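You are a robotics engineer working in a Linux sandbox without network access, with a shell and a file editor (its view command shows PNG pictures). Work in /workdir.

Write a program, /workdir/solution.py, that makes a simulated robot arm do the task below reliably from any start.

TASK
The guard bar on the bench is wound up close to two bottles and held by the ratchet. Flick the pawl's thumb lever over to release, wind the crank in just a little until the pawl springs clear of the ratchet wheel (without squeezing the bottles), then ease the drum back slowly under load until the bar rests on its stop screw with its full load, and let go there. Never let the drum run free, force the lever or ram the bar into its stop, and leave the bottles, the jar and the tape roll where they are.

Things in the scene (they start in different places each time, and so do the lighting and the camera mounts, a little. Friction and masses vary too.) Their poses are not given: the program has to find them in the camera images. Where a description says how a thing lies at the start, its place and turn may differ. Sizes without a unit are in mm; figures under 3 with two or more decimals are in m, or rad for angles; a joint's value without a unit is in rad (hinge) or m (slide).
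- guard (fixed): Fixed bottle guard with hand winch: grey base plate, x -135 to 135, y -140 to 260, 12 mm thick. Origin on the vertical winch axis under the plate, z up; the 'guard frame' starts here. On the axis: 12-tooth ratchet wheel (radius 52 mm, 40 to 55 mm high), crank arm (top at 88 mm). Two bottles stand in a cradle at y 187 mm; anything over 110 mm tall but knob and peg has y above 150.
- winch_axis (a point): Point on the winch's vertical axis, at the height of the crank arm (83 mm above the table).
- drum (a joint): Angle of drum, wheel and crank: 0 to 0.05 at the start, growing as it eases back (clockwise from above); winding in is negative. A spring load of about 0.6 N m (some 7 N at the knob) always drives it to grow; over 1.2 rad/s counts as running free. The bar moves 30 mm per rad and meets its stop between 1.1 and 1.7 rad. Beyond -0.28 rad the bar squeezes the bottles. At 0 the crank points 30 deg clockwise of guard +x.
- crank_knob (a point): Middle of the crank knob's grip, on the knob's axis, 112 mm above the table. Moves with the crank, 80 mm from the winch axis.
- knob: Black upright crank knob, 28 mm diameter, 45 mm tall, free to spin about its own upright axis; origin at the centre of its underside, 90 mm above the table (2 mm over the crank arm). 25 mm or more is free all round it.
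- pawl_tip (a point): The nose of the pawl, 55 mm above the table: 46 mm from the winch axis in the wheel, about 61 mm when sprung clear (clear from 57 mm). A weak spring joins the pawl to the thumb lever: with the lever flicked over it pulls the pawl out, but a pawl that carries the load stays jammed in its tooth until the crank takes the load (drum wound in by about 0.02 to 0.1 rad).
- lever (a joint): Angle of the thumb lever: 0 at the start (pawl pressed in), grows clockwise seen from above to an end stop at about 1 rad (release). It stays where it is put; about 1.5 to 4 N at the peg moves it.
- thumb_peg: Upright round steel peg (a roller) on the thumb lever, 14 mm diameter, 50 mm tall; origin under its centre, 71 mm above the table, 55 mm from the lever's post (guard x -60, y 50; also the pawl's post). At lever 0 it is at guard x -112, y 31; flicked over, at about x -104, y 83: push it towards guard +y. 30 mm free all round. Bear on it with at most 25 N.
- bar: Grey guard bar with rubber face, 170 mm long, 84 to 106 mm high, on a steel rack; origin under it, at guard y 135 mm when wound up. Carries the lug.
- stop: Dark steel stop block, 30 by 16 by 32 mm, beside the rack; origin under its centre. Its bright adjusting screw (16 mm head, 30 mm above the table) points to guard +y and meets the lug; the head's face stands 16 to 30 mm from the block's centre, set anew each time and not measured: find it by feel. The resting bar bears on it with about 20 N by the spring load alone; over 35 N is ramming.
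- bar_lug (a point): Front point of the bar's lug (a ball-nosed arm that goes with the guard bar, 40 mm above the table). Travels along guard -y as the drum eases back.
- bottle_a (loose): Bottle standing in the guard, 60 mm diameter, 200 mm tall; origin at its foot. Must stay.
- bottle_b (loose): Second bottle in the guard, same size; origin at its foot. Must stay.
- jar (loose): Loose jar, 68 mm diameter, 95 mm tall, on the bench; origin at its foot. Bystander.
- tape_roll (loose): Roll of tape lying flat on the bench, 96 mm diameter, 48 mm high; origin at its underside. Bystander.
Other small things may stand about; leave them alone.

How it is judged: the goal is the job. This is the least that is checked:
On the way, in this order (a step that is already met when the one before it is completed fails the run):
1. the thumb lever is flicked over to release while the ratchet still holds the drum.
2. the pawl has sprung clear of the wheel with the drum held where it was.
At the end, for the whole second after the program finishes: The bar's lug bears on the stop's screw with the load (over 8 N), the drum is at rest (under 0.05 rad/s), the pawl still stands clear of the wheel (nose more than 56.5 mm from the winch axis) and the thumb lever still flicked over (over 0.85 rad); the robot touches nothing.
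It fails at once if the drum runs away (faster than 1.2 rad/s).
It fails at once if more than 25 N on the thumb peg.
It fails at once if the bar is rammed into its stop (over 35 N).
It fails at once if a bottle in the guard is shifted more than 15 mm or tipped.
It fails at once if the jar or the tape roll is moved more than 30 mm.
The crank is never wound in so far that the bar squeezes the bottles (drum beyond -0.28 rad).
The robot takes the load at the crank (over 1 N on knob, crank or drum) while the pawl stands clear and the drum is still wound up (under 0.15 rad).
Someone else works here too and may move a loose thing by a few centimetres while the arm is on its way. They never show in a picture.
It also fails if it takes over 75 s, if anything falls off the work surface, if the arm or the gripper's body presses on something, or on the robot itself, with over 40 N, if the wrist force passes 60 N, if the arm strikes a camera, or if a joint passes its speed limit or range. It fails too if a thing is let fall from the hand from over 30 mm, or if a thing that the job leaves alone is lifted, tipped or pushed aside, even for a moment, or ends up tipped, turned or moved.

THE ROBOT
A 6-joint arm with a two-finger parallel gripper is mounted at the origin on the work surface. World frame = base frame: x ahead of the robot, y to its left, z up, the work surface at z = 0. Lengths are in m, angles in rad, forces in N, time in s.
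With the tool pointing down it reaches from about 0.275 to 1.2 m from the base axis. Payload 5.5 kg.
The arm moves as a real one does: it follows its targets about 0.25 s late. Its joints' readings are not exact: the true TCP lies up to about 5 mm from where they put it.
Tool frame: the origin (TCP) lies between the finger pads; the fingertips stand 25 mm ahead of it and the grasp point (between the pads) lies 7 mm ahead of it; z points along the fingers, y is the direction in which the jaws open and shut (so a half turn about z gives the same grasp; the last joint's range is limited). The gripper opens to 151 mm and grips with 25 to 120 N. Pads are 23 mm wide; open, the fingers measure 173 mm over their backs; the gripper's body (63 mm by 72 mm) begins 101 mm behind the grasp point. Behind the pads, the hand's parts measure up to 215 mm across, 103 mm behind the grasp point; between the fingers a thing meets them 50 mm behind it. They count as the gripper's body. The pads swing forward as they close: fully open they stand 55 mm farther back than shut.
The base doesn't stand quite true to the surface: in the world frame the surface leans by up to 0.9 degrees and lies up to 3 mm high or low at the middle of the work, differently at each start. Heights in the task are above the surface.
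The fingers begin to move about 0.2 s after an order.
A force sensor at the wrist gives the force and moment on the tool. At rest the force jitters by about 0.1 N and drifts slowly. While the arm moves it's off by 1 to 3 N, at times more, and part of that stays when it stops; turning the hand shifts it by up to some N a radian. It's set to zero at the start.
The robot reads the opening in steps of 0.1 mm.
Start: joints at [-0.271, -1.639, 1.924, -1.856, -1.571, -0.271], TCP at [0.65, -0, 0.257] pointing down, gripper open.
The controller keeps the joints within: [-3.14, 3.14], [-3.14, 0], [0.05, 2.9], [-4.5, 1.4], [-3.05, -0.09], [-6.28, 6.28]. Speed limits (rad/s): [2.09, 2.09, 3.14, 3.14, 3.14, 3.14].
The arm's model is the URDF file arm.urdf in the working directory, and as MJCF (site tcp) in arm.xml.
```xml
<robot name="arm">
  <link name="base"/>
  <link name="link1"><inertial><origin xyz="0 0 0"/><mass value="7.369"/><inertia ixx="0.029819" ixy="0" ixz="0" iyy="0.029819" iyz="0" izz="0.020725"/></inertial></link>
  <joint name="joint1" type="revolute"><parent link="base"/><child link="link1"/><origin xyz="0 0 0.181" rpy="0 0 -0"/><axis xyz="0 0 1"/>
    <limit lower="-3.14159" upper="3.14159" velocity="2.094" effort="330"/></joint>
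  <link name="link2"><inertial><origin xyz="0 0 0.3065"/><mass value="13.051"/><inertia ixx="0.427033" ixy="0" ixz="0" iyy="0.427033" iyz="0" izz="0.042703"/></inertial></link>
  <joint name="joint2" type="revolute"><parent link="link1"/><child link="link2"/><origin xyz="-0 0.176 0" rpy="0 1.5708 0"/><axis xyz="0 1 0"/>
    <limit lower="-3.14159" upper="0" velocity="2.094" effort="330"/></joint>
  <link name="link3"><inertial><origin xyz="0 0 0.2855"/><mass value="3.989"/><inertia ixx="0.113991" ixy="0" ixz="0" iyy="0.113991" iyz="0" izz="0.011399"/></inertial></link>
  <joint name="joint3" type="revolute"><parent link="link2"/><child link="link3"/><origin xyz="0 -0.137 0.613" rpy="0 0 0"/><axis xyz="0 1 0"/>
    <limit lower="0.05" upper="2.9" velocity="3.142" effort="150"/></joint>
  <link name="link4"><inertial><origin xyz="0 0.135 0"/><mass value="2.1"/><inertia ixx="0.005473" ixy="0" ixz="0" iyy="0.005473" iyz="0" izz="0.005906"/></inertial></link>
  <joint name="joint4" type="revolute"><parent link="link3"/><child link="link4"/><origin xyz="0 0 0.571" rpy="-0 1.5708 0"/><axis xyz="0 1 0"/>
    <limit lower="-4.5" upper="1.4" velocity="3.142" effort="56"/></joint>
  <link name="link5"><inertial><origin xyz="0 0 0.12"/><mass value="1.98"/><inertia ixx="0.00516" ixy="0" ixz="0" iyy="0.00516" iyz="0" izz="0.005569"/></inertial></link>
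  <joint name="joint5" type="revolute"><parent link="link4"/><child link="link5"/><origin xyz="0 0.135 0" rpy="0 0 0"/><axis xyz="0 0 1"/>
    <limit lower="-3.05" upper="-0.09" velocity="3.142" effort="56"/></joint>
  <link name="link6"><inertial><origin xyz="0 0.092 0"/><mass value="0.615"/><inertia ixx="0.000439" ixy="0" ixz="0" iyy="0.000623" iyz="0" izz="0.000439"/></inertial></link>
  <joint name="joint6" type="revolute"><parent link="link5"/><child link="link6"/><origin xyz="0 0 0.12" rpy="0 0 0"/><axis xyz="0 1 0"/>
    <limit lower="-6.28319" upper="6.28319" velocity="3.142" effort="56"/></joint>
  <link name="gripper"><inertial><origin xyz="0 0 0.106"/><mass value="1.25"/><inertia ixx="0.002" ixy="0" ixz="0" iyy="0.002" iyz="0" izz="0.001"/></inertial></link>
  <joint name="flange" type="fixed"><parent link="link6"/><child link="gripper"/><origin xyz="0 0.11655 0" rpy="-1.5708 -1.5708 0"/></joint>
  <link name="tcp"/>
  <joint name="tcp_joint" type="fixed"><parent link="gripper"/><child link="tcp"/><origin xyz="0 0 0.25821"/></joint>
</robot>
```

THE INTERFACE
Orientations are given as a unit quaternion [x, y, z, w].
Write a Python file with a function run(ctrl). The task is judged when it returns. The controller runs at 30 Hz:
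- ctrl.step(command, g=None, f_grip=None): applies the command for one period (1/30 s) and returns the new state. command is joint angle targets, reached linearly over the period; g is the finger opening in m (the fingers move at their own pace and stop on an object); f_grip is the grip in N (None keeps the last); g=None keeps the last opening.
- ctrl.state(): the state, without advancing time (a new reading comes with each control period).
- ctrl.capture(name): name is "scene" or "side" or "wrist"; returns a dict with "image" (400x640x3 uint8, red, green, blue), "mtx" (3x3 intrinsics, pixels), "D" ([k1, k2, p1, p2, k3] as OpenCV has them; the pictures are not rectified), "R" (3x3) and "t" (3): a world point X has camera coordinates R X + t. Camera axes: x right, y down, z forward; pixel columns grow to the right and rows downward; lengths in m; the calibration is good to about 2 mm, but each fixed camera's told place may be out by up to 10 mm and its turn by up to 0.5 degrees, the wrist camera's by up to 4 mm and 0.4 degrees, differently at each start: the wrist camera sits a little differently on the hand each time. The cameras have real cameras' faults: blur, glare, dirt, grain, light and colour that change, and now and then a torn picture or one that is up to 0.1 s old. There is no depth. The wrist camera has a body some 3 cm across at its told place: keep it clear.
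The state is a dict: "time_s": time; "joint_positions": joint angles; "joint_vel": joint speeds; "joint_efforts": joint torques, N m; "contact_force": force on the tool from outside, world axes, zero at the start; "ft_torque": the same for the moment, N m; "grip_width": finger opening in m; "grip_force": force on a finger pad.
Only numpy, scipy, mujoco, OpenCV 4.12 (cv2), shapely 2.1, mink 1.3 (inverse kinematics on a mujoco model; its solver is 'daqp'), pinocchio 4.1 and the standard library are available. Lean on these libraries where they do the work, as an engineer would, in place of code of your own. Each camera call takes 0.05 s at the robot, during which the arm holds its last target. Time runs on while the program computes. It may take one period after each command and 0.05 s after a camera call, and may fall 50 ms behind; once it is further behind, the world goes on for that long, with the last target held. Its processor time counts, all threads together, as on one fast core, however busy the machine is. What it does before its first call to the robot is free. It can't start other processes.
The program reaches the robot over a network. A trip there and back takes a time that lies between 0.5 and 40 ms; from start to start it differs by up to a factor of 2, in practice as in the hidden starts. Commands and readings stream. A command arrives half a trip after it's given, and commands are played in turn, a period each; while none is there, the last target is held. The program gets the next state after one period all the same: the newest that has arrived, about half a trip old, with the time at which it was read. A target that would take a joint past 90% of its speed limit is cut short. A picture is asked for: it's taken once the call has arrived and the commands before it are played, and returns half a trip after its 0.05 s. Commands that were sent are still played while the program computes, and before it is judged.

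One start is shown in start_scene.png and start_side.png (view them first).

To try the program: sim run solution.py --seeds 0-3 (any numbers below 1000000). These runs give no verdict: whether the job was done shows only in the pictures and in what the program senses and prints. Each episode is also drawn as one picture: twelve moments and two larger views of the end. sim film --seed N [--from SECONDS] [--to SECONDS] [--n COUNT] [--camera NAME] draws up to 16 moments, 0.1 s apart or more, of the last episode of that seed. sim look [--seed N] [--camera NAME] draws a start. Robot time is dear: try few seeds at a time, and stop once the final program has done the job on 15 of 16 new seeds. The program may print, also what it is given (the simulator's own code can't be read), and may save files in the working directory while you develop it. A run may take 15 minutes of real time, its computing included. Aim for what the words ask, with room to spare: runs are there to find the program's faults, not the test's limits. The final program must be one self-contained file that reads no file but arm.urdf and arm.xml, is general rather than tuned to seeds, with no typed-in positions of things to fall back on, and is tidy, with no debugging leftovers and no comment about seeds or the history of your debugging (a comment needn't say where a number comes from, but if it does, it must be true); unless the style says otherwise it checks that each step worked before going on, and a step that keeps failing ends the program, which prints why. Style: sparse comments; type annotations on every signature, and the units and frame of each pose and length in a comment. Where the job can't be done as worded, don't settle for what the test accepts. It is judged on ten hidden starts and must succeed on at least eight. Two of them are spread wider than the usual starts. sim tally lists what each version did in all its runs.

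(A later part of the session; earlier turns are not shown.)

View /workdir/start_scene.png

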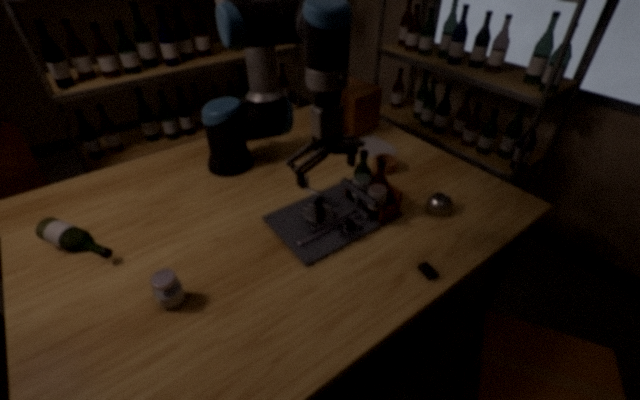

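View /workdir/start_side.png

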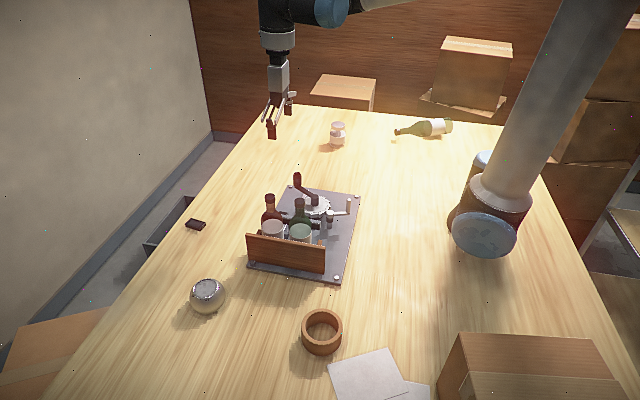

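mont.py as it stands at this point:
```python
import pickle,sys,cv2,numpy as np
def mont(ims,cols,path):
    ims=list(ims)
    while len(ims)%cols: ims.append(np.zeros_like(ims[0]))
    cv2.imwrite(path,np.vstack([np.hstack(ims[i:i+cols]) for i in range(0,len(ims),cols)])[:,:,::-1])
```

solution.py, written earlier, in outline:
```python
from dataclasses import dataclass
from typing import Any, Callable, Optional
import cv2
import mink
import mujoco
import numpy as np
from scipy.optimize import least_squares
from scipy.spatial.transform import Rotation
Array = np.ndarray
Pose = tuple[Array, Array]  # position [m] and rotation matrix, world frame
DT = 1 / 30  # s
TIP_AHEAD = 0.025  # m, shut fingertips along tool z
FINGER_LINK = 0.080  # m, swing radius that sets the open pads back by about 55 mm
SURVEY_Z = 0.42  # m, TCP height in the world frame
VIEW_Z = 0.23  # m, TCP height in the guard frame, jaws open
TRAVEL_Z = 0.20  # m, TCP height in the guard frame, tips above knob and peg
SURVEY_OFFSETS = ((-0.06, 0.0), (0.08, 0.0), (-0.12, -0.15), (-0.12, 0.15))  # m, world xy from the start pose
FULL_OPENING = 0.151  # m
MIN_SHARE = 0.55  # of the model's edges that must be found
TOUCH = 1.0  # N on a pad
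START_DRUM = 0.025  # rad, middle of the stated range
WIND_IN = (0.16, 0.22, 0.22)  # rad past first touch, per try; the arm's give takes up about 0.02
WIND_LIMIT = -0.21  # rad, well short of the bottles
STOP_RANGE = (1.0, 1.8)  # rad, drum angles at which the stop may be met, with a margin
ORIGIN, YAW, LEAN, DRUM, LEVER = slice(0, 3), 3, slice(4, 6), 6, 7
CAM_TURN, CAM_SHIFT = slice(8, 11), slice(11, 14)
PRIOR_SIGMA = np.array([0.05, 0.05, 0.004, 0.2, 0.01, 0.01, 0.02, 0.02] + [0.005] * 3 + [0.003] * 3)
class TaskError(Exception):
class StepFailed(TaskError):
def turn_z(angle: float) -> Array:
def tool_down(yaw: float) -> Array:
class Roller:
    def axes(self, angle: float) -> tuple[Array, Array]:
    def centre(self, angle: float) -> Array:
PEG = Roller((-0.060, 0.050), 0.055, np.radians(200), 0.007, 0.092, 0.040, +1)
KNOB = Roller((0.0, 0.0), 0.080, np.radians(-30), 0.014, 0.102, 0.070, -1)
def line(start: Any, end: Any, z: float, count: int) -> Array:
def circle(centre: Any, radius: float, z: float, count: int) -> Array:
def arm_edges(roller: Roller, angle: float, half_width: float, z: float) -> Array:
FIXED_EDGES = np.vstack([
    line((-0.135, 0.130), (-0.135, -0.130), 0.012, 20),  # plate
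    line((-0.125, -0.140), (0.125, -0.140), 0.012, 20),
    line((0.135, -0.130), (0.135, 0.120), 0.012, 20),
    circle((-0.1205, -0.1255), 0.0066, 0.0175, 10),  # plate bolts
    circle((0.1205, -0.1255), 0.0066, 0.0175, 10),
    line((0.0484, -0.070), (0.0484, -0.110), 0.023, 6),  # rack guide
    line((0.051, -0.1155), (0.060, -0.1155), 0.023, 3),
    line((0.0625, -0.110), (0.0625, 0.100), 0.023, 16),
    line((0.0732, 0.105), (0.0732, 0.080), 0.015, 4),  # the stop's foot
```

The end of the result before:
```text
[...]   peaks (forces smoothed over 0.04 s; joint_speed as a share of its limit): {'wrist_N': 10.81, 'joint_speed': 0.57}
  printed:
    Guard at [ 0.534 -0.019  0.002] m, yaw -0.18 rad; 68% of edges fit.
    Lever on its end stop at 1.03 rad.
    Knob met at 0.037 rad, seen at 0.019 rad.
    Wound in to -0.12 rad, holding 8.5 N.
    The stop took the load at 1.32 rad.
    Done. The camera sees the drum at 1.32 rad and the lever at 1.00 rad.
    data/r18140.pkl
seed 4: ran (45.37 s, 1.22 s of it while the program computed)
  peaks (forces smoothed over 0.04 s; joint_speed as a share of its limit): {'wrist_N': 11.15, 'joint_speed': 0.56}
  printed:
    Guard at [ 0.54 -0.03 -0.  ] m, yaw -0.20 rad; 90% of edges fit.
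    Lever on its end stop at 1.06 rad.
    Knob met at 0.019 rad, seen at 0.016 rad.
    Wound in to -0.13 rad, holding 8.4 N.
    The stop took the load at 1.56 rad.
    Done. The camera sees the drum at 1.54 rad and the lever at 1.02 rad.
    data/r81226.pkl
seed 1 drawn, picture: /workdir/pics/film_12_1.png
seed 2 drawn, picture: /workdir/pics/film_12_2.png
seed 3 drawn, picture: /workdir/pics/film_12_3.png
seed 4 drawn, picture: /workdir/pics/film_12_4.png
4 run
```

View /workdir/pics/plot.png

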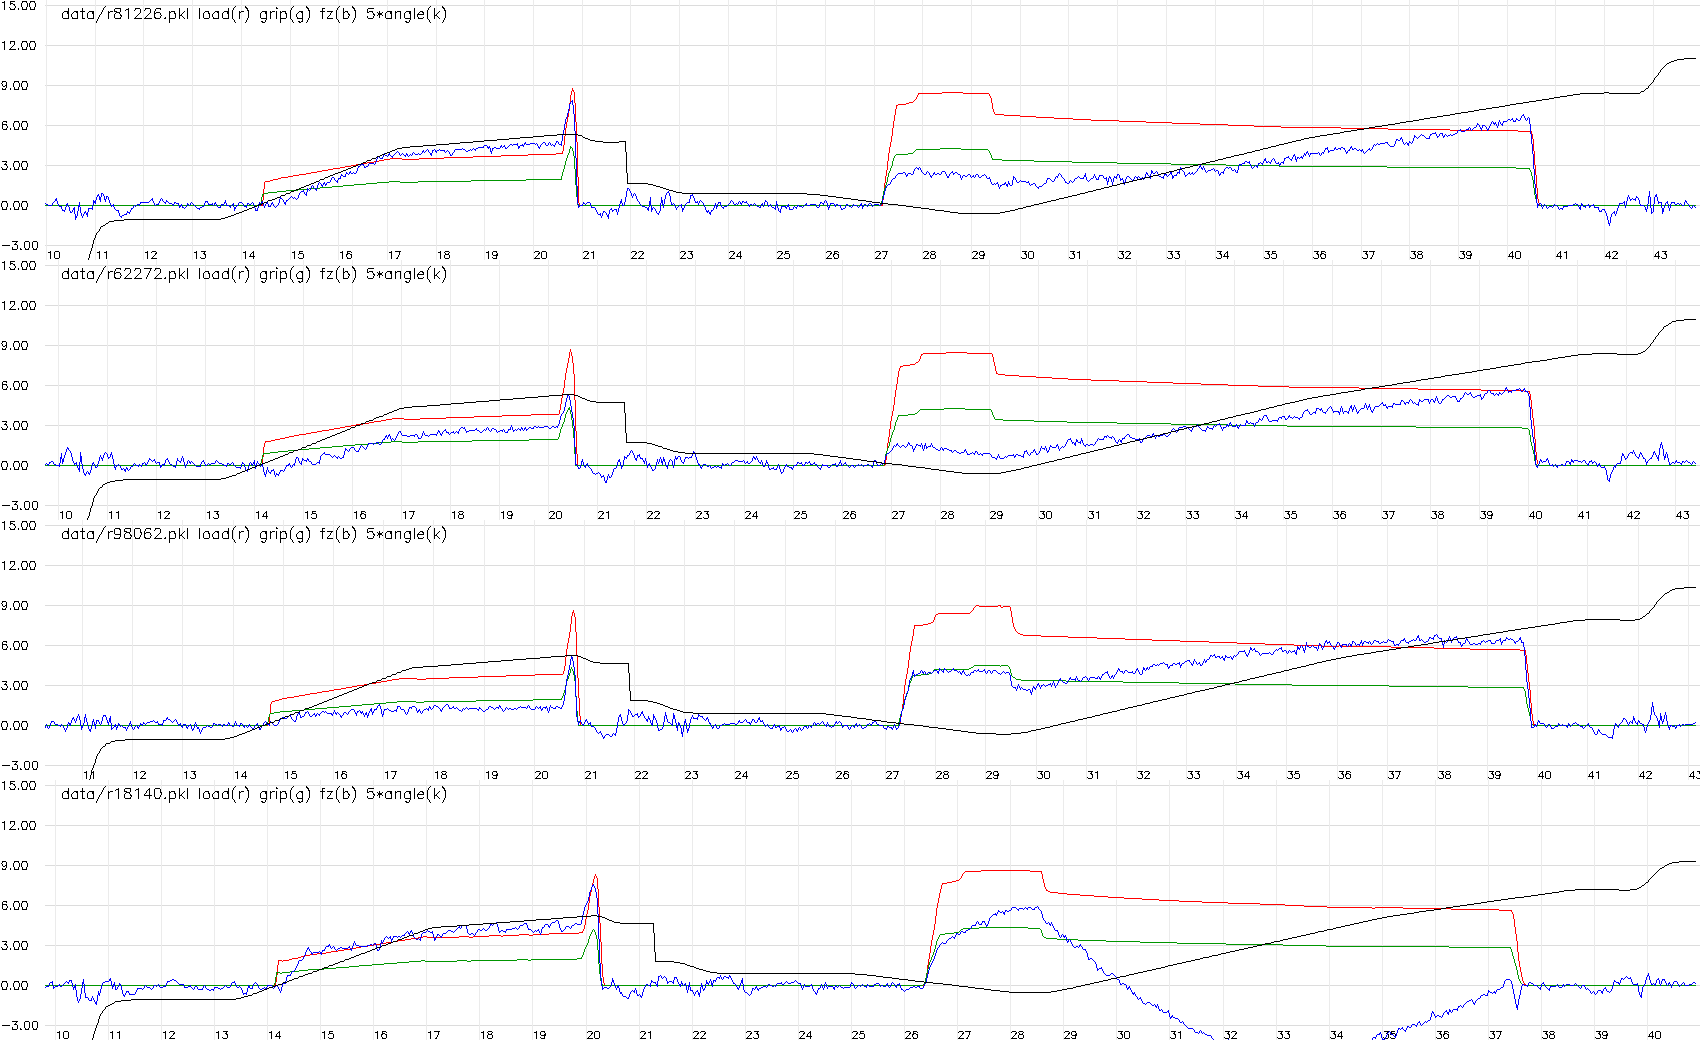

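```bash
cd /workdir; cat > t2.py <<'E'
import pickle
from solution import *
from mont import mont
np.set_printoptions(precision=3,suppress=True,linewidth=160)
d=pickle.load(open('data/r98062.pkl','rb'))
print(np.array([[e['time_s'],e['meas'],e['load'],*e['ft_torque']] for e in d['log'] if 27.2<e['time_s']<30.1])[::2])
ims=[]
for f in ('r98062','r18140'):
    d=pickle.load(open(f'data/{f}.pkl','rb')); e=d['est'][0]; print(e*1000)
    for i in (2,4,6):
        v=View(d['shots'][i]); M=model_edges(e); uv=v.project(M[:,:3],*v.from_guard(e)); ok=v.match(e,M,2)[0]
        im=cv2.resize(d['shots'][i]['image'],None,fx=2,fy=2,interpolation=cv2.INTER_CUBIC)
        for p,o in zip(uv,ok): cv2.circle(im,tuple(np.rint((p+.5)*2-.5).astype(int)),1,(255,0,0) if o else (0,0,255),-1)
        ims.append(im[:620,230:930] if i==4 else im[:620,300:1000])
mont(ims,3,'pics/m0.png')
E
python t2.py
```

View /workdir/pics/m0.png

```text
[[27.217  0.028  0.    -0.027  0.015  0.001]
 [27.283  0.022  0.    -0.095  0.317 -0.002]
 [27.35   0.016  1.804 -0.533  0.999  0.011]
 [27.417  0.011  3.602 -0.906  1.557  0.024]
 [27.483  0.006  5.288 -1.27   2.109  0.039]
 [27.55   0.001  6.9   -1.571  2.549  0.038]
 [27.617 -0.005  7.448 -1.585  2.544  0.045]
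 [27.683 -0.011  7.478 -1.61   2.537  0.043]
 [27.75  -0.018  7.511 -1.634  2.543  0.041]
 [27.817 -0.024  7.56  -1.662  2.554  0.036]
 [27.883 -0.031  7.639 -1.699  2.577  0.042]
 [27.95  -0.037  7.786 -1.782  2.651  0.04 ]
 [28.017 -0.044  8.313 -1.876  2.77   0.047]
 [28.083 -0.05   8.345 -1.899  2.749  0.041]
 [28.15  -0.056  8.35  -1.923  2.736  0.045]
 [28.217 -0.063  8.355 -1.943  2.731  0.047]
 [28.283 -0.07   8.36  -1.957  2.717  0.048]
 [28.35  -0.076  8.365 -1.979  2.693  0.042]
 [28.417 -0.083  8.371 -1.999  2.68   0.038]
 [28.483 -0.09   8.375 -2.018  2.665  0.042]
 [28.55  -0.096  8.38  -2.029  2.654  0.045]
 [28.617 -0.103  8.386 -2.059  2.642  0.047]
 [28.683 -0.11   8.399 -2.091  2.664  0.042]
 [28.75  -0.116  8.643 -2.187  2.767  0.044]
 [28.817 -0.122  8.948 -2.217  2.782  0.039]
 [28.883 -0.127  8.92  -2.224  2.765  0.046]
 [28.95  -0.13   8.904 -2.229  2.755  0.038]
 [29.017 -0.132  8.892 -2.233  2.737  0.045]
 [29.083 -0.134  8.886 -2.237  2.74   0.042]
 [29.15  -0.135  8.88  -2.242  2.749  0.044]
 [29.217 -0.135  8.917 -2.247  2.765  0.043]
 [29.283 -0.136  8.948 -2.239  2.723  0.044]
 [29.35  -0.136  8.877 -2.247  2.741  0.044]
 [29.417 -0.136  8.901 -2.252  2.748  0.042]
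 [29.483 -0.136  8.808 -2.177  2.512  0.051]
 [29.55  -0.134  7.49  -1.979  2.066  0.055]
 [29.617 -0.131  7.014 -1.899  1.991  0.05 ]
 [29.683 -0.124  6.803 -1.849  1.981  0.051]
 [29.75  -0.115  6.749 -1.832  1.986  0.054]
 [29.817 -0.105  6.729 -1.813  2.002  0.053]
 [29.883 -0.095  6.712 -1.784  2.017  0.052]
 [29.95  -0.083  6.7   -1.758  2.043  0.052]
 [30.017 -0.072  6.689 -1.738  2.06   0.051]
 [30.083 -0.061  6.678 -1.703  2.068  0.048]]
[ 545.655  -17.959   -1.214 -559.62     9.503    1.206   25.804  -13.508    0.424    3.693    0.842    0.32     2.424    1.41 ]
[ 533.751  -19.051    1.734 -184.843  -44.467  -19.635   18.942  -46.257   -1.946    0.65     0.292   -0.459   -0.838   -1.361]
```

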